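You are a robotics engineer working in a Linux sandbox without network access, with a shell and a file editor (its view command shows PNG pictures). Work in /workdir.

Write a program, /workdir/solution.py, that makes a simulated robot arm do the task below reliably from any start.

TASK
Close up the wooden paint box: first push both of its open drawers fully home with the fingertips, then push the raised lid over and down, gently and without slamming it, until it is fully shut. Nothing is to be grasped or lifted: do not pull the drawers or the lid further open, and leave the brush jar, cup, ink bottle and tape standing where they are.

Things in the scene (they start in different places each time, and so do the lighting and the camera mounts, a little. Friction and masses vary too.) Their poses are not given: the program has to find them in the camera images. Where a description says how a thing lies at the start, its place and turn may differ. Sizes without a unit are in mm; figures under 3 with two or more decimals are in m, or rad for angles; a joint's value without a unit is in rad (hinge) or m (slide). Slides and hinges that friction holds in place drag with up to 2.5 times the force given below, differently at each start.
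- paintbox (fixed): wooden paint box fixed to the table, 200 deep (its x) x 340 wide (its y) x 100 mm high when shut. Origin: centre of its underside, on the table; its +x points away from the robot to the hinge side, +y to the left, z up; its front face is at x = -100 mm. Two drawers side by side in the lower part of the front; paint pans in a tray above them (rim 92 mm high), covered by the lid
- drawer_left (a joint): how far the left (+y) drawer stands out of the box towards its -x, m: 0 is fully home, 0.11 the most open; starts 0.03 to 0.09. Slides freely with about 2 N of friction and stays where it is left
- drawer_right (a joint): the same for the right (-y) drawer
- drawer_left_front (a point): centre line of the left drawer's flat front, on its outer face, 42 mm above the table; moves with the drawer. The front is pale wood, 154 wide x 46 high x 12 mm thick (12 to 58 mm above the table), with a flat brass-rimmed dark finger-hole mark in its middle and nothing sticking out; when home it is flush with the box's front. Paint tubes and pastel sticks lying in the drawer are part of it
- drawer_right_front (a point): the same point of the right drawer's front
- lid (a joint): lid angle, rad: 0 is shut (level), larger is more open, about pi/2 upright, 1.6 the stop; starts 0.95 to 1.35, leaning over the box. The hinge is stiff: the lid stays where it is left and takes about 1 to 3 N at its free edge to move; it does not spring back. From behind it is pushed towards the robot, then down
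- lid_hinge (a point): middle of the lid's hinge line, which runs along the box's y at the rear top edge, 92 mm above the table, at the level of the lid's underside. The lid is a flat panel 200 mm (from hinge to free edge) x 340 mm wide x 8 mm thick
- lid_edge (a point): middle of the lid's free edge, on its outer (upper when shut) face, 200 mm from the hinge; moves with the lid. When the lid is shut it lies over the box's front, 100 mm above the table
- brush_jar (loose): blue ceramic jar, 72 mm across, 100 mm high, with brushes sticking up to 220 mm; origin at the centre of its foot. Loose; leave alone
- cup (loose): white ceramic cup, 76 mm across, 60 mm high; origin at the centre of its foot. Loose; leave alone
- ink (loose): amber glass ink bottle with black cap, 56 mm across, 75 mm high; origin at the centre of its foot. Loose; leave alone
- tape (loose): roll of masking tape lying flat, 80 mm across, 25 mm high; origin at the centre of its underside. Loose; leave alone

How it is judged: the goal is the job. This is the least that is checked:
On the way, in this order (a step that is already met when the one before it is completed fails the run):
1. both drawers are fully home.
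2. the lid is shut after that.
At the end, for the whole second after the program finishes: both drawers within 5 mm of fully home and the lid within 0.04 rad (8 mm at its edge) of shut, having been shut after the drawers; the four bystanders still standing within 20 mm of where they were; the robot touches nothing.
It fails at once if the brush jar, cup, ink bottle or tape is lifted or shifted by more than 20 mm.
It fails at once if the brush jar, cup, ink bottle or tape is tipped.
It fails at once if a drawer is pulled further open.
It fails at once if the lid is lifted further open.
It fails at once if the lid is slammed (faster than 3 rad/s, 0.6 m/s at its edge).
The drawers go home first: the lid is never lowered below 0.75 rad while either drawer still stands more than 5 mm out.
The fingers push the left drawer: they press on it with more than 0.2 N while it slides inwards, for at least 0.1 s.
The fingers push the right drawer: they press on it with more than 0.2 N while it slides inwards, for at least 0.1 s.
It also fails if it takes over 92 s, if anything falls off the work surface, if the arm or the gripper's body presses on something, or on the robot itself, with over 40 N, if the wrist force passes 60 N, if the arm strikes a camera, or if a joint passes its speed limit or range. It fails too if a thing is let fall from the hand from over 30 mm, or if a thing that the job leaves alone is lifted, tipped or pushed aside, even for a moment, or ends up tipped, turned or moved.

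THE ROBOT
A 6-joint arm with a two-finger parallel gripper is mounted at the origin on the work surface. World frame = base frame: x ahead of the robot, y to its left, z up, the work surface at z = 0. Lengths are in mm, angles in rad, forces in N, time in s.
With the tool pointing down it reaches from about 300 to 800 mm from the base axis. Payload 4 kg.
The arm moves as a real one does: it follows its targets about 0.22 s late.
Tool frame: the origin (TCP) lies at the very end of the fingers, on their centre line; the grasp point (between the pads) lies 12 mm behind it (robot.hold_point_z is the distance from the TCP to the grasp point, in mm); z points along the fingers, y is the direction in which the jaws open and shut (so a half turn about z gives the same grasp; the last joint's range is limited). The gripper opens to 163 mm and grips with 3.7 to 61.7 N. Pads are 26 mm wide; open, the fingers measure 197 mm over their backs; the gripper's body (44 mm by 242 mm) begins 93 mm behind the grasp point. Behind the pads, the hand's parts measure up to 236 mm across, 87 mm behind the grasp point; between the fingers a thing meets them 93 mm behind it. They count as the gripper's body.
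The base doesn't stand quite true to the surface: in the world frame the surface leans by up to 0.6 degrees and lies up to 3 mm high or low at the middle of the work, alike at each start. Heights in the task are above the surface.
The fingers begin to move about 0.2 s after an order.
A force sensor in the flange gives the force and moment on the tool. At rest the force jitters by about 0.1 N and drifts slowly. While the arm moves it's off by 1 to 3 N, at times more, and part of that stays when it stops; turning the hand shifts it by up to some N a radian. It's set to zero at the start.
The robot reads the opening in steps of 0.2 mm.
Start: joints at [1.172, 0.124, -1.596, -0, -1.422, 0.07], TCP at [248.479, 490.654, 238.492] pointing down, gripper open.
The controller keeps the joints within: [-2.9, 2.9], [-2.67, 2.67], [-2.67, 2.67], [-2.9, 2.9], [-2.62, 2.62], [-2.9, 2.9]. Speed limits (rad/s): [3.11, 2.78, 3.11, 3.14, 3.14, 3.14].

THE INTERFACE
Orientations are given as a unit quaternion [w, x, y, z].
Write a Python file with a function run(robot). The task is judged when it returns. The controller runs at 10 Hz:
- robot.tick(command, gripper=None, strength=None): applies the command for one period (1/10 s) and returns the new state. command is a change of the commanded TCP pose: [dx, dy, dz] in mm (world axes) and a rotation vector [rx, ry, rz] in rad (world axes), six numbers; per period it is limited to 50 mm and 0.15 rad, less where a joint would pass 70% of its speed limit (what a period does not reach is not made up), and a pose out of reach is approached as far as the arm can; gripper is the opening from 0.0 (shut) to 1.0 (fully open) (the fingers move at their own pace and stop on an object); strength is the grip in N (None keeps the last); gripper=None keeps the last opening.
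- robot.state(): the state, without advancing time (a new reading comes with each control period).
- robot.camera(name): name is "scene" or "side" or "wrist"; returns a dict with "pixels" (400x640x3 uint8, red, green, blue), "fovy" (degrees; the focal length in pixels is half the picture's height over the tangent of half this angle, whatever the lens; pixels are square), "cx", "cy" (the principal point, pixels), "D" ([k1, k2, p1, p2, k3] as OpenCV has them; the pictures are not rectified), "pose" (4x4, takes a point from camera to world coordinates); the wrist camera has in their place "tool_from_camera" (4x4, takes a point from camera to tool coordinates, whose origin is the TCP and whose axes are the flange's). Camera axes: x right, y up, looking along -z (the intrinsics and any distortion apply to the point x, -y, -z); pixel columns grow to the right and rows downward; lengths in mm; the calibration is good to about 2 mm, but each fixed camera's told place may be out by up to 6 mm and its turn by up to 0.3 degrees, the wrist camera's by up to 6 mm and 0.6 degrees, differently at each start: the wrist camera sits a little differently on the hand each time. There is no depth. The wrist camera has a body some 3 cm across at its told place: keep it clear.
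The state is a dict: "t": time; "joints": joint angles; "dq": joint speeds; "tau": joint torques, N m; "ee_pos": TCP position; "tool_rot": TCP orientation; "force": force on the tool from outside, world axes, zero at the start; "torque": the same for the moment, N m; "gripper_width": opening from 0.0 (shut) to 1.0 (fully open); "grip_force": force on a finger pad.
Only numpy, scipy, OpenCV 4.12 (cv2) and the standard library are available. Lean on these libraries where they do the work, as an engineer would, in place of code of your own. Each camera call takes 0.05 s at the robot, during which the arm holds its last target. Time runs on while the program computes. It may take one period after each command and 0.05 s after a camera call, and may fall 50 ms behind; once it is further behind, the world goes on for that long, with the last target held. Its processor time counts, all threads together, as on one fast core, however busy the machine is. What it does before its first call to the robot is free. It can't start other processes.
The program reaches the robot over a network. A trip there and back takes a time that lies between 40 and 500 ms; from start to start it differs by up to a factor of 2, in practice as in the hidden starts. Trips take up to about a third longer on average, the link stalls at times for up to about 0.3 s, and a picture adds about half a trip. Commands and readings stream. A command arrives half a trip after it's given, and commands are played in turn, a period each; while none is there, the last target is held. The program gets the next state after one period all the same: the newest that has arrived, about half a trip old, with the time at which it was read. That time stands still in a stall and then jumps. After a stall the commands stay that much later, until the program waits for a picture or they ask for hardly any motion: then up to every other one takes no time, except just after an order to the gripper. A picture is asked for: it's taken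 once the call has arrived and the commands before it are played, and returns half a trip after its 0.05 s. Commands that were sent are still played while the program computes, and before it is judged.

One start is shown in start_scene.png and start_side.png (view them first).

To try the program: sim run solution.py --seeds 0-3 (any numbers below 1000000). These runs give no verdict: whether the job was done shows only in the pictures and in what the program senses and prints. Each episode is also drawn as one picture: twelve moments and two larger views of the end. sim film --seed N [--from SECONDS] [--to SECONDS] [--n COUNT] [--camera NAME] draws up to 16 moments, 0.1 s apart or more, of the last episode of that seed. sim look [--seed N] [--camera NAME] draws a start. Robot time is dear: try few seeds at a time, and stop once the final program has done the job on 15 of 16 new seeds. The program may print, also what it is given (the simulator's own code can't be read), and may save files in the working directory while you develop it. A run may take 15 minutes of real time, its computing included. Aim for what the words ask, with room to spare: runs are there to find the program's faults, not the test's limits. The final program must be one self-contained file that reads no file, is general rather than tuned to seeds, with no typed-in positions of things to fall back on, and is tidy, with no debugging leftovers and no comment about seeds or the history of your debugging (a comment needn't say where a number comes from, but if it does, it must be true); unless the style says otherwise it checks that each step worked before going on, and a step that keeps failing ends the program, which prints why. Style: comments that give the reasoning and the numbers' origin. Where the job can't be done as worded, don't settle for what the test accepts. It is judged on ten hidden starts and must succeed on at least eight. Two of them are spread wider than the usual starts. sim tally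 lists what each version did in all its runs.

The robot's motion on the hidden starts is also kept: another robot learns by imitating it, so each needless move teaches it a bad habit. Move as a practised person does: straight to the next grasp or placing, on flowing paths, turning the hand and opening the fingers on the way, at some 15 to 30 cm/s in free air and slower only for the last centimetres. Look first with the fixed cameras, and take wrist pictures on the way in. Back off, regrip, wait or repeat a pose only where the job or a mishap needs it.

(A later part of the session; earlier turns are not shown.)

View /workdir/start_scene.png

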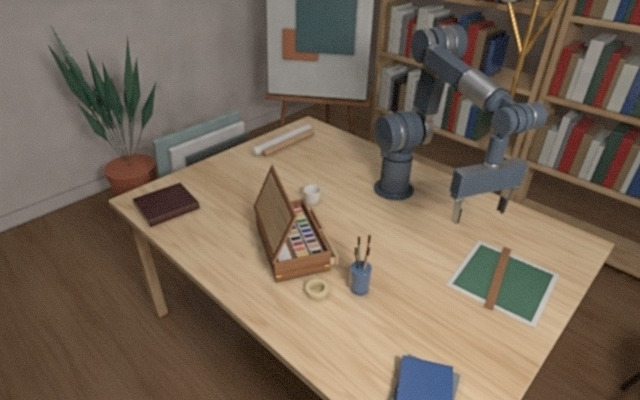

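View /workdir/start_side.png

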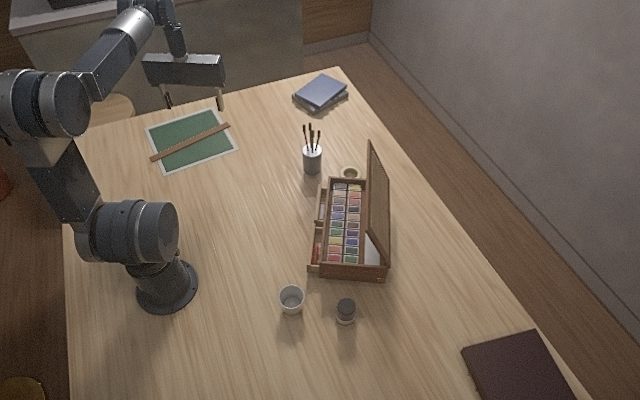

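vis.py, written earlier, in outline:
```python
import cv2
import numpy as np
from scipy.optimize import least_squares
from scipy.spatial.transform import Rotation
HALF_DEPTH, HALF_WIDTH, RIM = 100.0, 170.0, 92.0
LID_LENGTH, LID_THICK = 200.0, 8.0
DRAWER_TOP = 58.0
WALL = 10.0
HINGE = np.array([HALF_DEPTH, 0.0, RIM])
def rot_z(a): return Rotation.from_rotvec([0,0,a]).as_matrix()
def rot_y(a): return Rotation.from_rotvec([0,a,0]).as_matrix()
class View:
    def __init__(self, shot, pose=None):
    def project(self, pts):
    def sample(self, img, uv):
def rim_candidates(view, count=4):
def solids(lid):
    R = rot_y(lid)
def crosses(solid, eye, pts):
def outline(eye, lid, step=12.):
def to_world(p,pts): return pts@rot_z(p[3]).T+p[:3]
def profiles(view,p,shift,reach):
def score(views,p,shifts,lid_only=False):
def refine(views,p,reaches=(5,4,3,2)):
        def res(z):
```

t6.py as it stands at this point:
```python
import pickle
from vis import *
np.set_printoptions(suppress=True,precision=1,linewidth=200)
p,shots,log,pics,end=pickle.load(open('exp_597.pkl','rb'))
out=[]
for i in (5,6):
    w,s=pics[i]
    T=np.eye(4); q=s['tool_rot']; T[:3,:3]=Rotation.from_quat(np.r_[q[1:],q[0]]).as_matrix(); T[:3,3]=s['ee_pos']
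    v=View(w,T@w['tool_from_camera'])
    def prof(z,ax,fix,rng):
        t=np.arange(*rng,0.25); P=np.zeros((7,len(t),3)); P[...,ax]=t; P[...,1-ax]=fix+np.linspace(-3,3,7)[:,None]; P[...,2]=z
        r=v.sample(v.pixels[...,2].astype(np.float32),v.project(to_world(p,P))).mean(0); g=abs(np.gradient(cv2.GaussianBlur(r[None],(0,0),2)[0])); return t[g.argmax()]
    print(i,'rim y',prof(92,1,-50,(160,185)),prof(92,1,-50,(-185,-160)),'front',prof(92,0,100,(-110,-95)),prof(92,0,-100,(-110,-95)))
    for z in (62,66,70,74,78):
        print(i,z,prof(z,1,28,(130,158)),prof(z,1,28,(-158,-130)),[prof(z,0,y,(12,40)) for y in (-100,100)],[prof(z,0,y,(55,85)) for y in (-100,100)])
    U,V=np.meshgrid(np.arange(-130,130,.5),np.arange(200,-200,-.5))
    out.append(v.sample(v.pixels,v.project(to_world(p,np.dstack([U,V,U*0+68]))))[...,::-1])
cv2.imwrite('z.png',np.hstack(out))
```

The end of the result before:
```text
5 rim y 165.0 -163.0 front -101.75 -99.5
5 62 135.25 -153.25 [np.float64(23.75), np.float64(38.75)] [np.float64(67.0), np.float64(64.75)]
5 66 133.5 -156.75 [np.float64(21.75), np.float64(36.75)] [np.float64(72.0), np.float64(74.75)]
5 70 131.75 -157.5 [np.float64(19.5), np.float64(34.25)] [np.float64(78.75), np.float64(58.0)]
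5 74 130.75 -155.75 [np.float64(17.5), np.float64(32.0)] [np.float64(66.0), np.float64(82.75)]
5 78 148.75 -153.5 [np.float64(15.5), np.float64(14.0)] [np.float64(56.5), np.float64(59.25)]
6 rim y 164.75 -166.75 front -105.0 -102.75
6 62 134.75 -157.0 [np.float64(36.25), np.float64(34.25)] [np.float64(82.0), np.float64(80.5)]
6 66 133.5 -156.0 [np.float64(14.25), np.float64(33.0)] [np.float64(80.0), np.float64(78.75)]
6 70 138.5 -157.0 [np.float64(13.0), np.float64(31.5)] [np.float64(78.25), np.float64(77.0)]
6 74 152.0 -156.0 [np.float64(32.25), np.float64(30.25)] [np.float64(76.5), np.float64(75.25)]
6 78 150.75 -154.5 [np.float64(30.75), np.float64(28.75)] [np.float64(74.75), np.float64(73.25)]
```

```bash
cd /workdir; cat > t6.py <<'E'
import pickle,glob
from vis import *
np.set_printoptions(suppress=True,precision=1,linewidth=200)
D=[pickle.load(open(f,'rb')) for f in sorted(glob.glob('data/*.pkl'))]
acc=[]
for d in D:
    V=[View(d['scene']),View(d['side'])]; p,sh,sc,c=locate(V); v=V[1]
    U,W=np.meshgrid(np.arange(-130,130,.5),np.arange(200,-200,-.5))
    r=v.sample(v.red,v.project(to_world(p,np.dstack([U,W,U*0+70])))+sh[1,:2]); acc.append(r)
    g=np.gradient(r[350:650].mean(0)); x=U[0]; f=lambda g,x,a,b:x[(x>a)&(x<b)][g[(x>a)&(x<b)].argmax()]
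    gy=np.gradient(r[:,350:390].mean(1)); y=W[:,0]
    e=(v.eye-p[:3])@rot_z(p[3])
    print(f(-g,x,15,50),f(g,x,60,95),f(-gy,y,130,165),f(gy,y,-165,-120),'slope',round((e[0]-55)/(e[2]-70),2),round(p[4],2))
p,shots,log,pics,end=pickle.load(open('exp_597.pkl','rb'))
w,s=pics[6]
T=np.eye(4); q=s['tool_rot']; T[:3,:3]=Rotation.from_quat(np.r_[q[1:],q[0]]).as_matrix(); T[:3,3]=s['ee_pos']
v=View(w,T@w['tool_from_camera']); print((v.eye-p[:3])@rot_z(p[3]))
im=v.sample(v.pixels,v.project(to_world(p,np.dstack([U,W,U*0+70]))))[...,::-1]
m=cv2.cvtColor(np.clip((np.median(acc,0)-np.median(acc))*400+120,0,255).astype(np.uint8),cv2.COLOR_GRAY2BGR)
cv2.imwrite('z.png',np.hstack([im,m]))
E
python3 t6.py
```

View /workdir/z.png

```text
31.5 80.5 158.0 -156.5 slope -0.43 1.22
34.0 84.0 158.0 -150.0 slope -0.57 1.35
31.0 79.0 157.0 -156.0 slope -0.32 1.08
29.0 78.5 156.0 -153.0 slope -0.31 1.31
31.0 79.5 154.5 -153.0 slope -0.31 1.16
35.0 93.5 160.0 -149.0 slope -0.7 1.24
28.0 78.0 160.5 -156.0 slope -0.32 1.26
32.5 81.5 155.5 -148.5 slope -0.48 1.32
28.5 76.0 138.0 -149.0 slope -0.17 0.98
34.5 85.0 156.0 -148.5 slope -0.55 0.97
33.0 82.5 156.5 -148.5 slope -0.5 1.18
28.5 94.5 141.0 -152.0 slope -0.0 1.1
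46.0 94.5 164.5 -148.5 slope -0.47 1.02
33.0 91.5 161.0 -149.5 slope -0.56 1.27
[-123.    -1.6  520.6]
```

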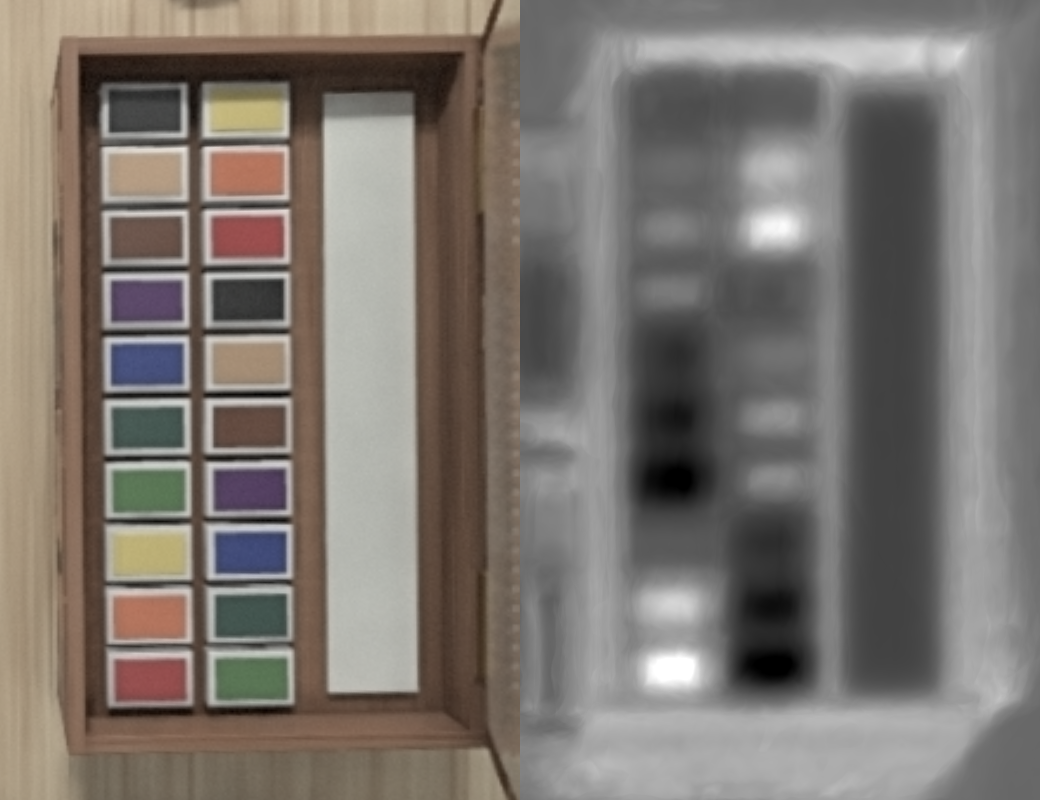

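```bash
cd /workdir; cat > solution.py <<'E'
"""Close up the paint box: both drawers first, then the lid.

The box is found by fitting its outline in the two fixed cameras. The open fingers stand about
as far apart as the middles of the two drawers, so one straight push shuts both and keeps the
hand on the box's centre line, away from the things that stand off its ends. The hand then goes
over the lid's edge and brings the lid down along its arc. The cameras are only good to some
millimetres, so both pushes end by feel, against the hard stop.

Units are mm, rad, N and s. "Box frame" is the task's: x towards the hinge, y left, z up.
"""
from typing import NamedTuple

import cv2
import numpy as np
from scipy.optimize import least_squares
from scipy.spatial.transform import Rotation, Slerp

# The box, from the task's description.
HALF_DEPTH, HALF_WIDTH, RIM = 100.0, 170.0, 92.0
LID_LENGTH, LID_THICK, LID_STOP = 200.0, 8.0, 1.6
DRAWER_BOTTOM, DRAWER_TOP, DRAWER_TRAVEL = 12.0, 58.0, 110.0
HINGE = np.array([HALF_DEPTH, 0.0, RIM])
# The tray's wall and the white palette that lies in it, measured in the camera pictures.
WALL = 10.0
PALETTE_FRONT, PALETTE_BACK, PALETTE_HALF_WIDTH, PALETTE_TOP = 29.0, 74.0, 146.0, 80.0

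# The fingers point forward by this much. That keeps the wrist camera some 35 mm from the
# underside of the lowest lid (0.95 rad); much more would fold the elbow up to its limit.
TILT = np.radians(10)
FINGER_Y = 88.0      # a fingertip's distance from the centre line: half of 163 plus half a finger
TIP_AHEAD = 6.0      # how far a fingertip's edge stands out from the TCP, found by touch
TIP_BELOW = 1.0      # the same edge's drop below the TCP: TIP_AHEAD * sin(TILT)

PUSH_HEIGHT = (DRAWER_BOTTOM + DRAWER_TOP) / 2
STANDOFF = -(HALF_DEPTH + DRAWER_TRAVEL + TIP_AHEAD + 10)   # clear of a fully open drawer
TRAVEL_HEIGHT = 255.0   # fingertips 35 mm over the tallest bystander, the brushes
LID_RADIUS = 172.0      # near the free edge for leverage, yet too far in to slip off it
LID_CLEARANCE = 35.0    # room left round the lid's edge

PERIOD = 0.1
FREE_SPEED, PUSH_SPEED, LID_SPEED = 260.0, 100.0, 140.0   # the lid turns at 0.8 rad/s (limit 3)
ACCELERATION = 500.0
TURN_RATE = 1.0         # the controller clips at 1.5 rad/s and does not make up the loss
BUMP_FORCE = 35.0       # above drawer drag (10) plus the sensor's shift on turning the hand (10)

# Feeling for a stop. Arm and box are stiff (10 to 17 N/mm, measured) and a reading answers a
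# command about half a second late, so a force threshold alone would overshoot. The target is
# therefore never put more than a short lead ahead of the measured fingertip, which caps the force
# however slow the link is.
CREEP_STEP = 0.5                        # mm per period
DRAWER_LEAD, LID_LEAD = 2.8, 2.0
DRAWER_MARGIN, LID_MARGIN = 8.0, 5.0    # feeling starts this far before the stop as seen
OVERRUN = 12.0                          # no stop this far beyond it: the fingers have missed
CREEP_PERIODS = 150
DRAWER_STOP_FORCE = 8.0                 # per finger; a drawer drags with 5 N at the most
LID_STOP_FORCE = 7.0                    # over the hinge's drag; the sensor errs by up to 3 N
TRIES = 2


class StepFailed(Exception):
    """A step did not have the result it should have."""


def rot_y(angle):
    return Rotation.from_rotvec([0, angle, 0]).as_matrix()


def rot_z(angle):
    return Rotation.from_rotvec([0, 0, angle]).as_matrix()


class Box(NamedTuple):
    """The box's origin and turn in the world, and its lid's angle."""
    x: float
    y: float
    z: float
    yaw: float
    lid: float

    def to_world(self, points):
        return np.asarray(points, float) @ rot_z(self.yaw).T + self[:3]

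    def from_world(self, points):
        return (np.asarray(points, float) - self[:3]) @ rot_z(self.yaw)

    def hand_rotation(self):
        """Fingers down and tilted towards the box, jaws along its front, camera ahead."""
        return Rotation.from_matrix(rot_z(self.yaw) @ rot_y(-TILT) @ np.diag([1.0, -1.0, -1.0]))


# ---------------------------------------------------------------------------------- seeing

class View:
    """A fixed camera's picture as a map of redness, with its projection."""

    def __init__(self, shot):
        self.eye = shot["pose"][:3, 3]
        to_camera = (shot["pose"][:3, :3] * [1, -1, -1]).T      # OpenCV's axes
        focal = shot["pixels"].shape[0] / 2 / np.tan(np.radians(shot["fovy"]) / 2)
        matrix = np.array([[focal, 0, shot["cx"]], [0, focal, shot["cy"]], [0, 0, 1]])
        self.model = (cv2.Rodrigues(to_camera)[0], -to_camera @ self.eye, matrix,
                      np.asarray(shot["D"], float))
        # The box is redder than the table by 0.1 to 0.2 in log(R/G), in light and shadow alike.
        # The 4 added keeps the noise of black pixels down.
        rgb = cv2.GaussianBlur(shot["pixels"].astype(np.float32), (0, 0), 0.7) + 4
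        self.redness = np.log(rgb[..., 0] / rgb[..., 1])

    def project(self, points):
        pixels = cv2.projectPoints(points.reshape(-1, 1, 3), *self.model)[0]
        return pixels.reshape(*points.shape[:-1], 2)

    def sample(self, pixels):
        return cv2.remap(self.redness, pixels.astype(np.float32), None, cv2.INTER_LINEAR,
                         borderMode=cv2.BORDER_REPLICATE)


def find_rim(view):
    """Rough pose: match the tray's red frame in a top view of all that the arm can reach."""
    cell = 6.0
    x, y = np.meshgrid(np.arange(200, 1000, cell), np.arange(-600, 600, cell))
    # The walls' sides are red too, so the frame shows best some way below the rim.
    top = view.sample(view.project(np.dstack([x, y, np.full_like(x, RIM - 20)])))
    top = np.clip(top - cv2.GaussianBlur(top, (0, 0), 4), -0.06, 0.06)
    grid = np.dstack(np.meshgrid(*2 * [np.arange(-35, 36) * cell]))
    yaws = np.radians(np.arange(-66, 67, 4))    # the hinge side faces away from the robot
    matches = []
    for yaw in yaws:
        inside = ([HALF_DEPTH, HALF_WIDTH] - abs(grid @ rot_z(yaw)[:2, :2])).min(axis=2)
        frame = np.exp(-0.5 * ((inside - WALL / 2) / cell) ** 2).astype(np.float32)
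        matches.append(cv2.filter2D(top, -1, frame, borderType=cv2.BORDER_CONSTANT))
    k, i, j = np.unravel_index(np.argmax(matches), np.shape(matches))
    return Box(x[i, j], y[i, j], 0.0, yaws[k], 0.0)


class Block(NamedTuple):
    """A cuboid in the box frame."""
    axes: np.ndarray
    centre: np.ndarray
    half: np.ndarray

    def covers(self, eye, points):
        """Whether the line of sight through each point meets the block (slab test)."""
        start, along = (eye - self.centre) @ self.axes, (points - eye) @ self.axes + 1e-9
        a, b = (-self.half - start) / along, (self.half - start) / along
        return np.minimum(a, b).max(axis=1) < np.maximum(a, b).min(axis=1)

    def silhouette(self, eye):
        """Yield (end, end, outward direction) for the edges between a seen and a hidden face."""
        eye = (eye - self.centre) @ self.axes
        for axis, (i, j) in enumerate([(1, 2), (2, 0), (0, 1)]):
            along = np.eye(3)[axis]
            for si, sj in [(-1, -1), (-1, 1), (1, -1), (1, 1)]:
                if (si * eye[i] > self.half[i]) == (sj * eye[j] > self.half[j]):
                    continue
                middle = np.zeros(3)
                middle[[i, j]] = si * self.half[i], sj * self.half[j]
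                out = np.cross(along, middle - eye)
                out *= np.sign(out @ middle) / np.linalg.norm(out)
                ends = [self.centre + self.axes @ (middle + s * self.half * along) for s in (-1, 1)]
                yield *ends, self.axes @ out


def red_edges(eye, lid_angle):
    """Points, in the box frame, at which red wood ends as seen from the eye.

    Returns the points, their edges' directions, the directions away from the wood, and which
    points move with the lid.
    """
    body = Block(np.eye(3), np.array([0, 0, RIM / 2]), np.array([HALF_DEPTH, HALF_WIDTH, RIM / 2]))
    lid = Block(rot_y(lid_angle), HINGE + rot_y(lid_angle) @ [-LID_LENGTH / 2, 0, LID_THICK / 2],
                np.array([LID_LENGTH / 2, HALF_WIDTH, LID_THICK / 2]))
    # Edges against any place where a drawer may be are left out: its contents are many-coloured.
    drawers = Block(np.eye(3), np.array([-HALF_DEPTH - DRAWER_TRAVEL / 2, 0, PUSH_HEIGHT]),
                    np.array([DRAWER_TRAVEL / 2, HALF_WIDTH - WALL, DRAWER_TOP - PUSH_HEIGHT]))
    edges = [(*edge, [lid, drawers], False) for edge in body.silhouette(eye)]
    # Seen at a glancing angle (under 8 degrees) the lid shines and loses its colour.
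    sight = eye - lid.centre
    if abs(sight @ lid.axes[:, 2]) > 0.14 * np.linalg.norm(sight):
        edges += [(*edge, [body, drawers], True) for edge in lid.silhouette(eye)]
    # The palette's long edges fix the box along the push. Its ends may be hidden by the walls.
    for x, inward in [(PALETTE_FRONT, 1.0), (PALETTE_BACK, -1.0)]:
        ends = [np.array([x, s * (PALETTE_HALF_WIDTH - 15), PALETTE_TOP]) for s in (-1, 1)]
        edges.append((*ends, np.array([inward, 0, 0]), [lid], False))

    found = []
    for a, b, out, neighbours, on_lid in edges:
        length = np.linalg.norm(b - a)
        along = (b - a) / length
        points = a + np.arange(6, length - 5, 12)[:, None] * along      # about 4 pixels apart
        covered = np.any([block.covers(eye, points + 5 * out) for block in neighbours], axis=0)
        found += [(point, along, out, on_lid) for point in points[~covered]]
    return [np.array(column) for column in zip(*found)]


class EdgeMatch(NamedTuple):
    points: np.ndarray      # model points in the box frame
    on_lid: np.ndarray
    pixels: np.ndarray      # where each was found
    normals: np.ndarray     # across its edge in the picture, away from the wood
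    weights: np.ndarray     # 0 for no edge, 1 for a clear one


def match_edges(view, box, reach, shift=0.0):
    """Look across each model edge, reach pixels either way, for the steepest drop in redness."""
    points, along, out, on_lid = red_edges(box.from_world(view.eye), box.lid)
    pixels, ahead, aside = view.project(box.to_world([points, points + along, points + out]))
    normals = (ahead - pixels)[:, ::-1] * [1, -1]
    normals /= np.linalg.norm(normals, axis=1, keepdims=True)
    normals *= np.sign(((aside - pixels) * normals).sum(axis=1, keepdims=True))
    pixels = pixels + shift
    steps = np.arange(-reach - 1, reach + 1.25, 0.5)
    profile = view.sample(pixels[:, None] + steps[:, None] * normals[:, None])
    drop, steps = profile[:, :-4] - profile[:, 4:], steps[2:-2]         # over 2 pixels
    peak = drop.max(axis=1)
    # The centroid of the peak's top gives the place to a fraction of a pixel.
    near = abs(steps - steps[drop.argmax(axis=1), None]) <= 1.5
    mass = np.clip(drop - 0.6 * peak[:, None], 0, None) * near
    offset = mass @ steps / (mass.sum(axis=1) + 1e-9)
    weights = np.where(peak > 0.02, np.minimum(peak / 0.08, 1), 0)      # 0.02 is the wood's grain
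    return EdgeMatch(points, on_lid, pixels + offset[:, None] * normals, normals, weights)


def find_lid_angle(views, box):
    """Rough lid angle: the one at which the most of the lid's outline lies on edges."""
    def support(angle):
        matches = [match_edges(view, box._replace(lid=angle), 2) for view in views]
        weights = np.concatenate([m.weights[m.on_lid] for m in matches])
        return weights.sum() / (len(weights) + 20)      # a few points alone prove little
    return max(np.arange(0, LID_STOP + 0.01, 0.05), key=support)


def fit_outline(views, box):
    """Refine the pose and lid angle; return them and the share of the outline that was found.

    Each camera gets three unknowns of its own, in pixels: a shift of its picture, for the error
    of its calibration, and an edge offset, because blur makes the dark box look smaller.
    """
    def residuals(unknowns, matches, matched_lid):
        trial, cameras = Box(*unknowns[:5]), unknowns[5:].reshape(-1, 3)
        swing = rot_y(trial.lid - matched_lid)
        errors = []
        for view, m, camera in zip(views, matches, cameras):
            points = np.where(m.on_lid[:, None], (m.points - HINGE) @ swing.T + HINGE, m.points)
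            miss = view.project(trial.to_world(points)) + camera[:2] - m.pixels
            errors.append(m.weights * ((miss * m.normals).sum(axis=1) - camera[2]))
        errors = np.concatenate(errors)
        # Stray edges count less; the priors (about 2 pixels, 2 mm of height) are not softened.
        return np.r_[errors / (1 + (errors / 0.7) ** 2) ** 0.25, 0.6 * unknowns[5:], 0.5 * trial.z]

    unknowns = np.r_[box, np.zeros(3 * len(views))]
    scale = np.r_[3, 3, 3, 0.01, 0.02, np.ones(3 * len(views))]         # about a pixel each
    for reach in (5, 4, 3, 2):
        box, cameras = Box(*unknowns[:5]), unknowns[5:].reshape(-1, 3)
        matches = [match_edges(view, box, reach, c[:2]) for view, c in zip(views, cameras)]
        unknowns = least_squares(residuals, unknowns, x_scale=scale, max_nfev=6,
                                 args=(matches, box.lid)).x
    return Box(*unknowns[:5]), min(np.mean(m.weights > 0) for m in matches)


def find_box(robot, known=None):
    """Find the box in the fixed cameras. It cannot move, so a known pose is a good start."""
    for _ in range(TRIES):
        scene, side = views = [View(robot.camera(name)) for name in ("scene", "side")]
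        # Only the side camera looks into the tray.
        box = known or find_rim(side)
        box, share = fit_outline(views, box._replace(lid=find_lid_angle(views, box)))
        if share > 0.75:
            print(f"box at ({box.x:.0f}, {box.y:.0f}), turned {box.yaw:.2f}, lid at {box.lid:.2f}")
            return box
    raise StepFailed(f"the box was not found: only {share:.0%} of its outline matched")


# ---------------------------------------------------------------------------------- moving

def rounded_path(start, waypoints):
    """Closely spaced points and their speed limits, along (point, speed, rounding) waypoints.

    The speed holds on the way to the point. The corner at the point is cut by a parabola that
    leaves the straight legs the rounding's length from it, or less where a leg is short.
    """
    corners = np.array([start] + [point for point, _, _ in waypoints], float)
    points, speeds = [corners[:1]], [[waypoints[0][1]]]
    for k, (_, speed, rounding) in enumerate(waypoints, 1):
        here, back = corners[k], points[-1][-1] - corners[k]
        ahead = corners[k + 1] - here if k < len(waypoints) else np.zeros(3)
        # The leg ahead is shared with the next corner.
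        entry = here + back * min(1, rounding / (np.linalg.norm(back) + 1e-9))
        leave = here + ahead * min(0.85, rounding / (np.linalg.norm(ahead) + 1e-9))
        u = np.linspace(0, 1, 41)[1:, None]
        points += [here + back + u * (entry - here - back),
                   (1 - u) ** 2 * entry + 2 * u * (1 - u) * here + u ** 2 * leave]
        speeds.append(np.full(2 * len(u), speed))
    points, speeds = np.vstack(points), np.concatenate(speeds)
    distinct = np.r_[True, np.linalg.norm(np.diff(points, axis=0), axis=1) > 1e-6]
    return points[distinct], speeds[distinct]


def timing(points, limits):
    """The time at each point: from rest to rest, within the speed limits and ACCELERATION."""
    legs = np.diff(points, axis=0)
    lengths = np.linalg.norm(legs, axis=1)
    bends = np.linalg.norm(np.diff(legs / lengths[:, None], axis=0), axis=1)
    curvature = 2 * bends / (lengths[1:] + lengths[:-1]) + 1e-9
    speeds = np.minimum(limits, np.r_[0, np.sqrt(ACCELERATION / curvature), 0])
    for k, length in enumerate(lengths):
        speeds[k + 1] = min(speeds[k + 1], np.sqrt(speeds[k] ** 2 + 2 * ACCELERATION * length))
    for k, length in reversed(list(enumerate(lengths))):
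        speeds[k] = min(speeds[k], np.sqrt(speeds[k + 1] ** 2 + 2 * ACCELERATION * length))
    return np.r_[0, np.cumsum(2 * lengths / (speeds[1:] + speeds[:-1]))]


def tool_rotation(state):
    return Rotation.from_quat(np.roll(state["tool_rot"], -1))


class Arm:
    """Keeps track of the commanded pose, since the controller takes only changes of it."""

    def __init__(self, robot):
        self.robot = robot
        self.state = robot.state()
        self.position, self.rotation = np.array(self.state["ee_pos"]), tool_rotation(self.state)

    def command(self, position, rotation):
        turn = (rotation * self.rotation.inv()).as_rotvec()
        self.state = self.robot.tick(np.r_[position - self.position, turn])
        self.position, self.rotation = position, rotation
        return self.state

    def follow(self, box, waypoints, guarded=True):
        """Flow through waypoints in the box frame, facing the box; return the states read."""
        points, limits = rounded_path(box.from_world(self.position), waypoints)
        points = box.to_world(points)
        distance = np.r_[0, np.cumsum(np.linalg.norm(np.diff(points, axis=0), axis=1))]
        # The hand turns on the way and is done after two thirds of it, well before any contact.
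        turn = Slerp([0, 1], Rotation.concatenate([self.rotation, box.hand_rotation()]))
        angle = (box.hand_rotation() * self.rotation.inv()).magnitude()
        turned = np.sin(np.pi / 2 * np.minimum(1.5 * distance / distance[-1], 1)) ** 2
        limits = np.minimum(limits, TURN_RATE / (angle * abs(np.gradient(turned, distance)) + 1e-9))
        times = timing(points, limits)

        states = []
        for t in np.linspace(0, times[-1], int(np.ceil(times[-1] / PERIOD)) + 1)[1:]:
            position = np.array([np.interp(t, times, axis) for axis in points.T])
            states.append(self.command(position, turn(min(np.interp(t, times, turned), 1))))
            # The first second's readings may still show the push before this move.
            if guarded and t > 1 and np.linalg.norm(self.state["force"]) > BUMP_FORCE:
                raise StepFailed("the hand ran into something")
        return states


def finger_loads(state):
    """The forces that hold back the left and the right fingertip, with the sensor's offset."""
    axes = tool_rotation(state).as_matrix()
    total = -state["force"] @ axes[:, 0]
    left_less_right = -1000 * state["torque"] @ axes[:, 2] / FINGER_Y
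    return np.array([total + left_less_right, total - left_less_right]) / 2


# ---------------------------------------------------------------------------------- the job

def shut_drawers(arm, box):
    """Push both drawers in at once, a finger each, until each finger has felt its stop."""
    home_x = -HALF_DEPTH - TIP_AHEAD
    # Stay over the brushes until the hand is nearly in line with the box.
    states = arm.follow(box, [([STANDOFF, 0, TRAVEL_HEIGHT], FREE_SPEED, 190),
                              ([STANDOFF, 0, PUSH_HEIGHT], FREE_SPEED, 32),
                              ([home_x - DRAWER_MARGIN, 0, PUSH_HEIGHT], PUSH_SPEED, 0)])
    # Turning the hand shifts the sensor, so its zero is taken on the last of the way down.
    in_air = [s for s in states if box.from_world(s["ee_pos"])[2] > DRAWER_TOP]
    zero = np.median([finger_loads(s) for s in in_air[-5:]], axis=0)

    # Creep square to the fingers, the way in which the wrist gives most. Each finger has a depth
    # of its own: if the hand is slightly askew, it pivots on the finger that is home first.
    origin, square = arm.position, arm.rotation
    forward = square.apply([1, 0, 0])
    fingers = np.array([[0, -FINGER_Y, 0], [0, FINGER_Y, 0]])       # the tool's y points right
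    depth, home = np.zeros(2), np.zeros(2, bool)
    for _ in range(CREEP_PERIODS):
        tips = (arm.state["ee_pos"] + tool_rotation(arm.state).apply(fingers) - origin) @ forward
        home |= finger_loads(arm.state) - zero > DRAWER_STOP_FORCE
        if home.all():
            print(f"drawers home, {tips.mean() - DRAWER_MARGIN:+.1f} mm from where expected")
            return
        # 5 mm between the fingers is 1.6 degrees, more than the cameras err by.
        if tips.max() > DRAWER_MARGIN + OVERRUN or np.ptp(tips) > 5:
            break
        depth = np.where(home, np.minimum(depth, tips + DRAWER_LEAD / 2),
                         np.clip(tips + DRAWER_LEAD, depth, depth + CREEP_STEP))
        pivot = Rotation.from_rotvec([0, 0, (depth[0] - depth[1]) / (2 * FINGER_Y)])
        arm.command(origin + depth.mean() * forward, square * pivot)
    raise StepFailed(f"the drawers' stops were not both felt (left, right: {home.tolist()})")


def on_lid(angle, radius):
    """The TCP, in the box frame, when the fingertips touch the lid's outer face."""
    return HINGE + rot_y(angle) @ [-radius, 0, LID_THICK] + [TIP_AHEAD, 0, TIP_BELOW]


def shut_lid(arm, box):
    """Go over the lid's edge, bring the lid down along its arc and feel it land on the rim."""
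    here = box.from_world(arm.position)
    edge = HINGE + rot_y(box.lid) @ [-LID_LENGTH, 0, 0]
    over = edge[2] + LID_CLEARANCE
    # Start the arc 0.18 rad (31 mm) behind the lid, for the errors of its angle and the box's place.
    angles = np.linspace(box.lid + 0.18, LID_MARGIN / LID_RADIUS, 9)
    behind, *arc, last = [on_lid(angle, LID_RADIUS) for angle in angles]
    # Leave the drawers backwards, and keep back until the wrist camera has passed the lid's edge.
    rise = [(here + [-18, 0, 18], FREE_SPEED, 20),
            (here + [-12, 0, 100], FREE_SPEED, 60)] if here[2] < RIM else []
    states = arm.follow(box, rise + [([edge[0] - LID_CLEARANCE, 0, over], FREE_SPEED, 45),
                                     ([behind[0] + 10, 0, over], FREE_SPEED, 35),
                                     (behind, LID_SPEED, 15),
                                     *[(point, LID_SPEED, 15) for point in arc],
                                     (last, LID_SPEED, 0)])

    drag = np.median([s["force"][2] for s in states[-3:]])
    shut_height = box.to_world(on_lid(0, LID_RADIUS))[2]
    for _ in range(CREEP_PERIODS):
        height = arm.state["ee_pos"][2]
        if arm.state["force"][2] - drag > LID_STOP_FORCE:
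            print(f"lid shut, {height - shut_height:+.1f} mm from where expected")
            return
        if height < shut_height - OVERRUN:
            break
        step = np.clip(arm.position[2] - (height - LID_LEAD), 0, CREEP_STEP)
        arm.command(arm.position - [0, 0, step], arm.rotation)
    raise StepFailed("the lid was not felt to land on the rim")


def withdraw(arm, box):
    """After a mishap: get clear, in front of the box, where the cameras can see past the hand."""
    x, y, z = box.from_world(arm.position)
    top = RIM + LID_LENGTH + LID_CLEARANCE
    # In front of the box the way out is backwards, over the lid it is upwards.
    out = [STANDOFF, y, z + 10] if x < -HALF_DEPTH + OVERRUN else [x, y, top + 10]
    arm.follow(box, [(out, PUSH_SPEED, 20), ([STANDOFF, 0, top], FREE_SPEED, 0)], guarded=False)


def run(robot):
    try:
        box = find_box(robot)
        arm = Arm(robot)
        for step in (shut_drawers, shut_lid):
            for tries_left in reversed(range(TRIES)):
                try:
                    step(arm, box)
                    break
                except StepFailed as why:
                    withdraw(arm, box)
                    if not tries_left:
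                        raise
                    print(f"{why}; looking again")
                    box = find_box(robot, box)
        # Lift off, so that the robot ends touching nothing.
        arm.follow(box, [(box.from_world(arm.position) + [0, 0, 60], FREE_SPEED, 0)], guarded=False)
    except StepFailed as why:
        print(f"giving up: {why}")
E
cat > t7.py <<'E'
import pickle,glob,time
from solution import *
np.set_printoptions(suppress=True,precision=3,linewidth=200)
D=[pickle.load(open(f,'rb')) for f in sorted(glob.glob('data/*.pkl'))]
rng=np.random.default_rng(0)
for d in D:
    t=time.process_time();V=[View(d['scene']),View(d['side'])]; b=find_rim(V[1]); b=b._replace(lid=find_lid_angle(V,b)); f,sh=fit_outline(V,b); t=time.process_time()-t
    alt=np.array([fit_outline(V,Box(*(np.array(f)+rng.uniform(-1,1,5)*[8,8,0,.05,.06])))[0] for _ in range(5)])
    print(np.array(b),np.array(f),round(sh,2),round(t,2),abs(alt-f).max(0))
E
OMP_NUM_THREADS=1 python3 t7.py
cat > t8.py <<'E'
from solution import *
class R:
    def __init__(s): s.p=np.array([248.,490,238]); s.r=Rotation.from_quat([.852,.5235,0,0]); s.L=[]
    def state(s): return dict(ee_pos=s.p.copy(),tool_rot=np.roll(s.r.as_quat(),1),force=s.f(),torque=np.zeros(3))
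    def f(s):
        b=box.from_world(s.p)
        if b[2]<60 and b[0]>-106 and b[0]<0: return -20*rot_z(box.yaw)[:,0]
        if 90<b[2]<101 and b[0]>-90: return np.array([0,0,20.])
        return np.zeros(3)
    def tick(s,c): s.p=s.p+c[:3]; s.r=Rotation.from_rotvec(c[3:])*s.r; s.L.append(np.r_[box.from_world(s.p),np.linalg.norm(c[:3])*10,np.linalg.norm(c[3:])*10]); return s.state()
ims=[]
for box in (Box(613,24,0,-.56,.95),Box(591,196,0,.36,1.35)):
    r=R();a=Arm(r);shut_drawers(a,box);shut_lid(a,box);L=np.array(r.L);print(len(L),L[:,3].round().astype(int),L[:,4].max())
    im=np.full((800,1800,3),255,np.uint8);P=lambda x,z:(int(2*x+1300),int(780-2*z))
    cv2.rectangle(im,P(-100,0),P(100,92),(0,0,0));cv2.rectangle(im,P(-210,12),P(-100,58),(0,0,0));e=HINGE+rot_y(box.lid)@[-200,0,4];cv2.line(im,P(100,92),P(e[0],e[2]),(0,0,0),16)
    for l in L: cv2.circle(im,P(l[0],l[2]),3,(0,0,255),-1); cv2.circle(im,P(l[0]+44,l[2]+185),30,(255,200,200),1); cv2.circle(im,(int(2*l[1])+20,P(0,l[2])[1]),3,(0,160,0),-1)
    ims.append(im)
cv2.imwrite('z.png',np.vstack(ims))
E
python3 t8.py
```

View /workdir/z.png

```text
[602.    -36.      0.      0.035   1.2  ] [600.796 -28.831  -0.894   0.011   1.231] 1.0 1.71 [0.015 0.02  0.003 0.    0.   ]
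[632.    -18.      0.      0.175   1.35 ] [634.588  -7.551  -1.87    0.197   1.34 ] 1.0 1.54 [1.062 0.361 0.08  0.001 0.   ]
[614.    -30.      0.     -0.175   1.05 ] [621.274 -20.388  -1.248  -0.158   1.077] 1.0 1.0 [0.012 0.027 0.001 0.    0.   ]
[620.    -12.      0.     -0.175   1.3  ] [624.417  -5.338  -1.658  -0.217   1.31 ] 0.99 1.0 [0.021 0.059 0.003 0.    0.   ]
[590.     18.      0.     -0.105   1.15 ] [594.764  20.763  -0.906  -0.116   1.158] 1.0 0.98 [0.024 0.013 0.001 0.    0.   ]
[590.    204.      0.      0.384   1.25 ] [593.852 199.866  -0.03    0.362   1.231] 0.99 1.01 [0.02  0.027 0.005 0.    0.   ]
[632.    -18.      0.     -0.175   1.3  ] [635.03  -17.281  -0.822  -0.187   1.261] 1.0 0.97 [0.009 0.021 0.003 0.    0.   ]
[644.     18.      0.      0.035   1.3  ] [649.58   25.217  -1.407   0.047   1.309] 0.99 0.99 [0.031 0.069 0.004 0.    0.   ]
[638.     84.      0.     -0.454   0.95 ] [642.076  76.757  -0.42   -0.374   0.976] 0.93 1.15 [0.053 0.023 0.005 0.    0.   ]
[602.     78.      0.      0.244   1.05 ] [607.601  80.508  -1.019   0.221   0.978] 0.97 1.01 [0.057 0.05  0.006 0.    0.   ]
[638.     12.      0.      0.105   1.15 ] [637.8     6.096  -0.502   0.121   1.181] 0.99 1.22 [0.041 0.017 0.004 0.    0.001]
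[614.     30.      0.     -0.524   1.1  ] [613.649  23.975  -0.087  -0.558   1.096] 1.0 1.04 [0.047 0.025 0.005 0.    0.   ]
[608.     72.      0.      0.105   1.1  ] [620.088  74.75   -1.099   0.064   0.963] 1.0 1.1 [0.021 0.035 0.004 0.    0.   ]
[548.    216.      0.      0.244   1.25 ] [553.027 216.689  -0.442   0.218   1.265] 0.93 1.09 [0.143 0.048 0.007 0.    0.001]
drawers home, +0.5 mm from where expected
lid shut, -0.0 mm from where expected
105 [ 34  62 120 167 215 252 238 203 184 172 164 160 158 158 161 166 174 188
 210 241 245 252 254 254 252 220 171 126 105 118 121  98  98  98  98  98
  98  98  71  25   5   5   5   5   5   5   5   5   5   5   5   5   5   5
   5   5   5  25  74 123 142 168 216 255 259 259 259 259 240 196 172 171
 191 208 162 113  90 106  89  72 120 139 139 139 139 139 139 139 139 139
 139 139 123  74  25   5   5   5   5   5   5   5   5   5   5] 0.9791512203044984
drawers home, +0.5 mm from where expected
lid shut, -0.0 mm from where expected
109 [ 36  63 123 172 221 256 258 258 258 258 258 258 258 258 258 255 248 253
 258 258 257 231 184 134 107 115 127 100  99  99  99  99  99  99  73  25
   5   5   5   5   5   5   5   5   5   5   5   5   5   5   5   5   5  24
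  73 120 140 164 210 251 256 256 256 256 256 256 256 234 206 197 207 208
 161 115  96 115 144 114  88 103 136 138 138 138 138 138 138 138 138 138
 138 138 138 138 138 138 120  73  24   5   5   5   5   5   5   5   5   5
   5] 0.7172469508788657
```

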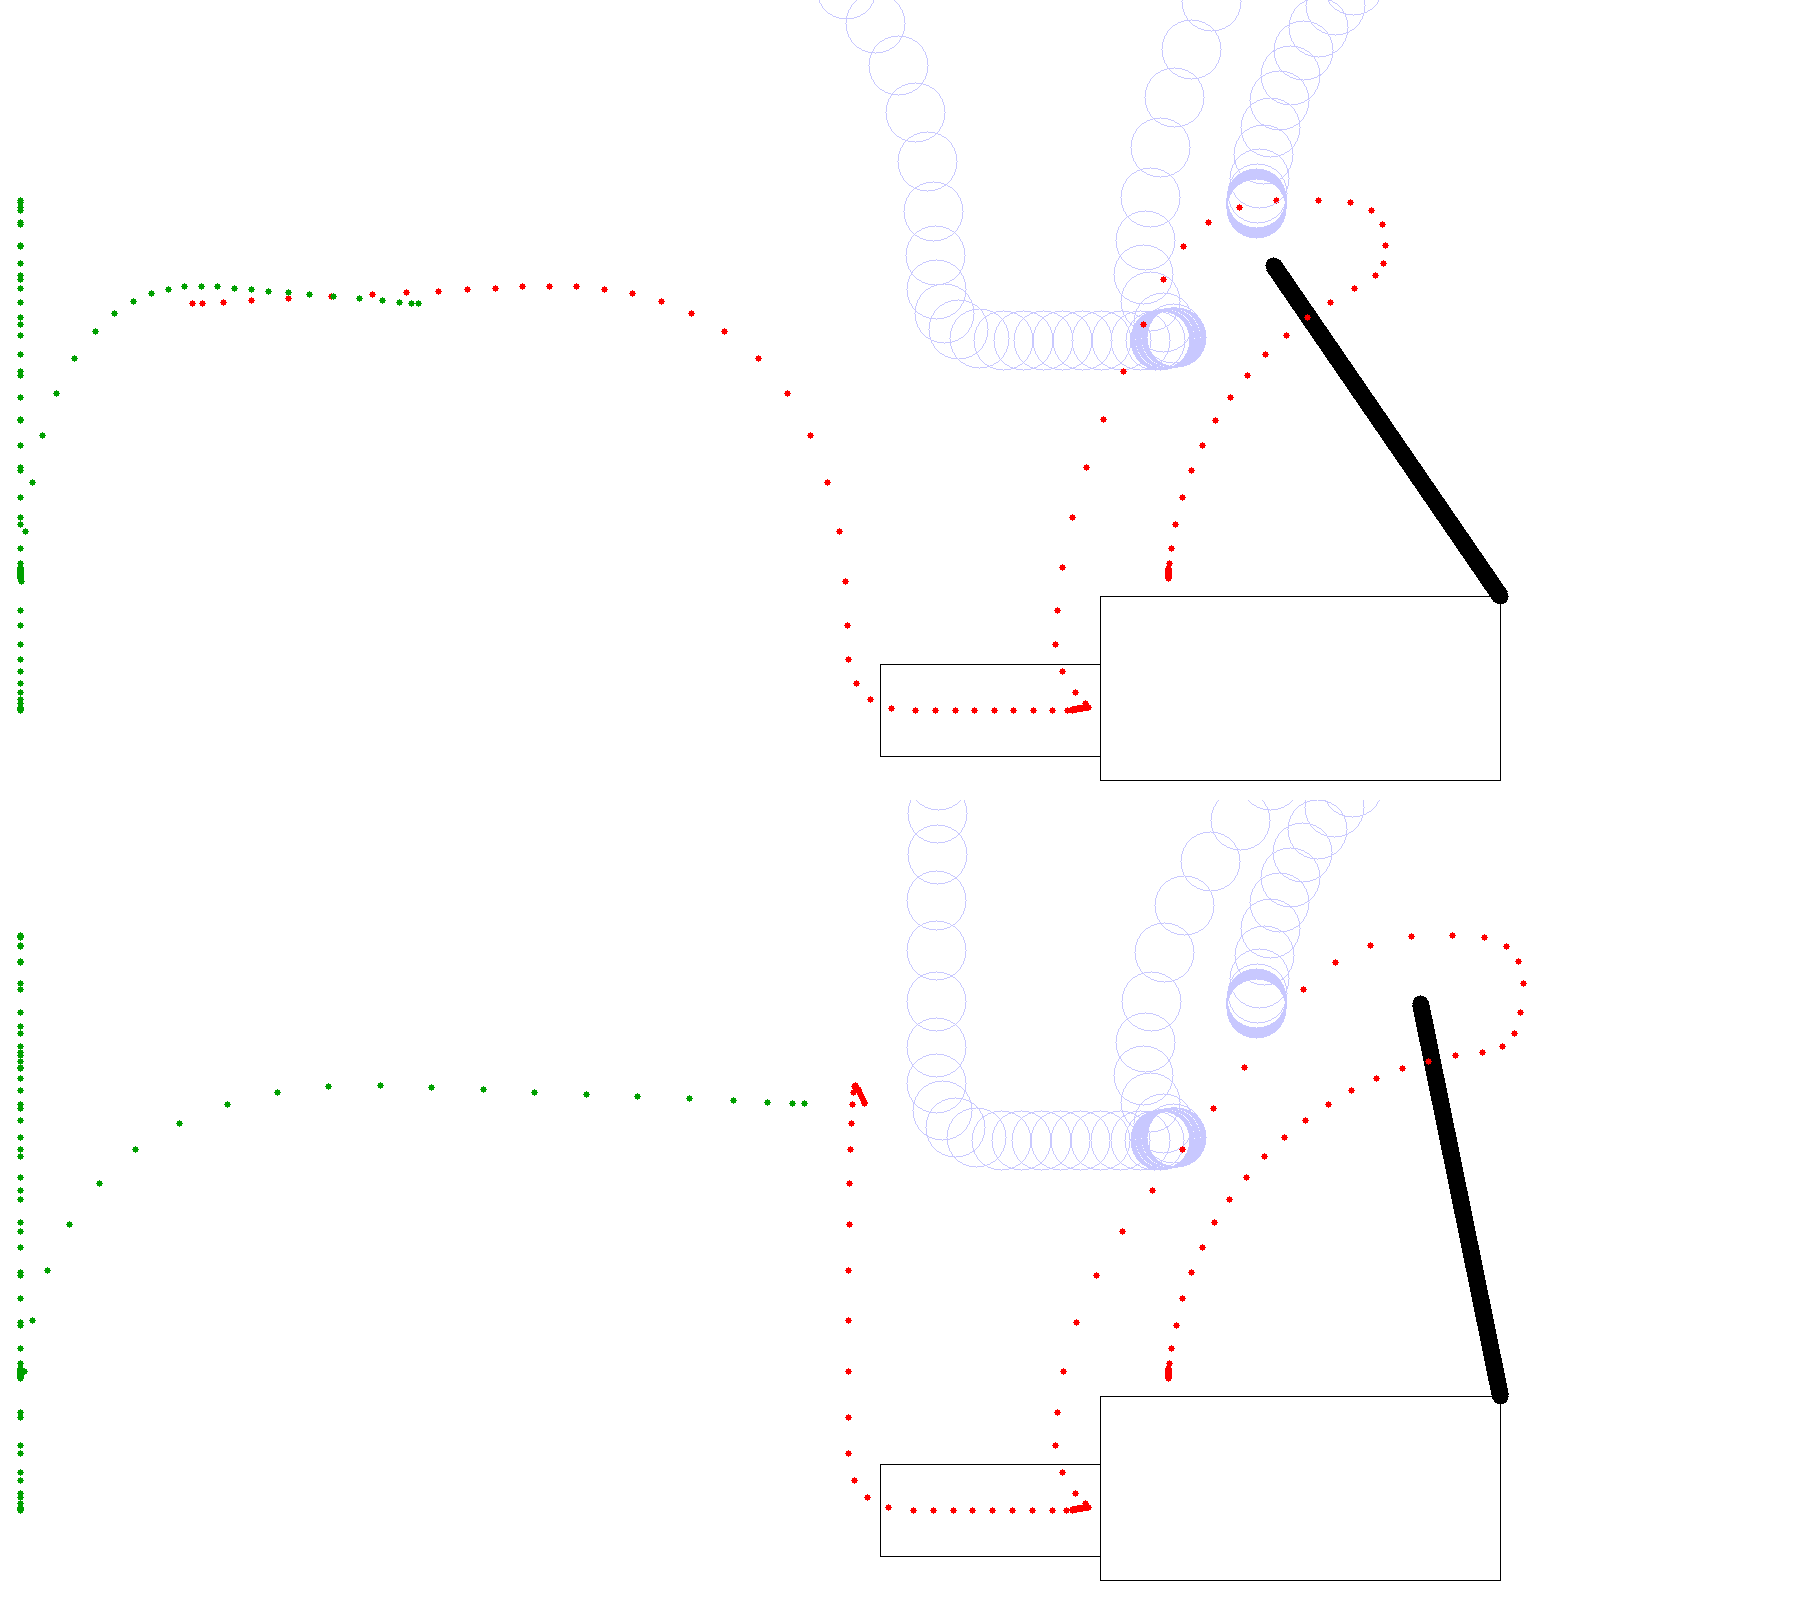

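```bash
cd /workdir; cat > t9.py <<'E'
import pickle,glob,time
import numpy as np, vis
src=open('solution.py').read().replace("return Box(*unknowns[:5]), min(","print(unknowns.round(2),round(float((residuals(unknowns,matches,box.lid)**2).mean()),3));return Box(*unknowns[:5]), min(")
np.set_printoptions(suppress=True,precision=3,linewidth=200)
D=[pickle.load(open(f,'rb')) for f in sorted(glob.glob('data/*.pkl'))]
A={};exec(src,A);B={};exec(src.replace("[(PALETTE_FRONT, 1.0), (PALETTE_BACK, -1.0)]","[]"),B)
for d in D[:5]:
  for M in (A,B):
    V=[M['View'](d['scene']),M['View'](d['side'])]; b=M['find_rim'](V[1]); b=b._replace(lid=M['find_lid_angle'](V,b)); M['fit_outline'](V,b)
  W=[vis.View(d['scene']),vis.View(d['side'])];p,sh,_,_=vis.locate(W);print(np.r_[p,sh.ravel()].round(2), [ (v.project(p[None,:3])-w.project(p[None,:3])).round(2) for v,w in zip(V,W)]);print()
E
python3 t9.py
```

```text
[600.8  -28.83  -0.89   0.01   1.23   0.23  -1.21   0.87   0.73   2.14   0.73] 0.111
[597.44 -35.86  -0.22   0.01   1.23   0.9    0.18   0.73   0.46   0.61   1.29] 0.091
[597.75 -35.45  -0.21   0.01   1.22   0.72   0.2    0.84   0.63   0.61   1.24] [array([[0., 0.]]), array([[ 0., -0.]])]

[634.59  -7.55  -1.87   0.2    1.34  -0.49   1.36   0.79   0.38   2.73   0.71] 0.089
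[631.92 -11.53  -1.4    0.2    1.35  -0.14   2.24   0.65   0.21   2.03   0.96] 0.087
[631.78 -11.66  -1.43   0.2    1.35  -0.13   2.27   0.64   0.19   1.98   0.95] [array([[0., 0.]]), array([[ 0., -0.]])]

[621.27 -20.39  -1.25  -0.16   1.08   0.79  -0.35   1.32   0.31   2.63   0.28] 0.125
[617.76 -26.31  -0.69  -0.16   1.08   1.28   0.89   1.23   0.28   1.32   0.83] 0.077
[618.03 -23.71  -0.79  -0.16   1.08   0.71   0.52   1.25   1.     1.63   0.55] [array([[0., 0.]]), array([[0., 0.]])]

[624.42  -5.34  -1.66  -0.22   1.31  -0.06   0.28   1.06  -0.64   2.81   0.72] 0.158
[620.69 -11.11  -0.99  -0.22   1.32   0.36   1.48   0.89   0.03   1.2    1.26] 0.175
[621.51  -9.96  -1.04  -0.22   1.31   0.29   1.27   0.96  -0.17   1.52   1.14] [array([[0., 0.]]), array([[ 0., -0.]])]

[594.76  20.76  -0.91  -0.12   1.16  -0.85  -0.47   0.91  -0.07   1.84   0.53] 0.069
[592.52  14.7   -0.36  -0.11   1.16  -0.1    0.66   0.82  -0.35   0.52   1.02] 0.048
[592.19  17.23  -0.56  -0.12   1.16  -0.8    0.34   0.84   0.08   0.97   0.74] [array([[0., 0.]]), array([[0., 0.]])]
```

```bash
cd /workdir; cat > t9.py <<'E'
import pickle,glob,time
import numpy as np
src=open('solution.py').read().replace("return Box(*unknowns[:5]), min(","LOG.append(np.r_[unknowns,(residuals(unknowns,matches,box.lid)**2).sum()]);return Box(*unknowns[:5]), min(").replace("0.6 * unknowns[5:]","PW * unknowns[5:]")
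np.set_printoptions(suppress=True,precision=2,linewidth=200)
D=[pickle.load(open(f,'rb')) for f in sorted(glob.glob('data/*.pkl'))]
M={'LOG':[],'PW':np.array([1.5,1.5,.5]*2)};exec(src,M)
S=[]
for d in D:
    V=[M['View'](d['scene']),M['View'](d['side'])]; b=M['find_rim'](V[1]); S.append((V,b._replace(lid=M['find_lid_angle'](V,b))))
for c,w,z in [(51.5,45,80),(51.5,42,80),(51.5,40,80),(50,42,80),(53,42,80),(55.5,42,70),(53.5,42,75),(49.5,42,85)]:
    M.update(PALETTE_FRONT=c-w/2,PALETTE_BACK=c+w/2,PALETTE_TOP=z);M['LOG'].clear()
    for V,b in S: M['fit_outline'](V,b)
    L=np.array(M['LOG']);print(c,w,z,L.mean(0),L.std(0)[5:])
E
OMP_NUM_THREADS=1 python3 t9.py
```

```text
51.5 45 80 [614.69  43.38  -2.08  -0.03   1.17  -0.15   0.36   0.8   -0.23   0.51   0.76  26.55] [0.55 0.4  0.23 0.48 0.42 0.22 8.67]
51.5 42 80 [614.4   42.7   -1.9   -0.03   1.17  -0.07   0.5    0.79  -0.22   0.44   0.97  23.29] [0.55 0.43 0.24 0.48 0.4  0.16 8.54]
51.5 40 80 [614.17  42.23  -1.74  -0.03   1.17  -0.02   0.61   0.78  -0.22   0.37   1.1   22.83] [0.55 0.45 0.24 0.48 0.38 0.13 8.6 ]
50 42 80 [615.13  42.89  -1.76  -0.03   1.17  -0.     0.43   0.81  -0.13   0.42   0.98  24.69] [0.56 0.42 0.23 0.48 0.4  0.16 9.16]
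53 42 80 [613.68  42.5   -2.04  -0.03   1.17  -0.14   0.57   0.76  -0.31   0.45   0.96  23.36] [0.55 0.44 0.25 0.49 0.4  0.15 8.38]
55.5 42 70 [614.54  42.82  -1.77  -0.03   1.17  -0.06   0.49   0.8   -0.19   0.41   1.    24.16] [0.54 0.43 0.22 0.47 0.4  0.15 9.58]
53.5 42 75 [614.47  42.76  -1.82  -0.03   1.17  -0.07   0.5    0.8   -0.21   0.42   0.99  23.4 ] [0.54 0.43 0.23 0.47 0.4  0.15 9.03]
49.5 42 85 [614.31  42.64  -1.96  -0.03   1.17  -0.07   0.51   0.78  -0.24   0.45   0.96  24.01] [0.56 0.43 0.25 0.49 0.4  0.16 8.38]
```

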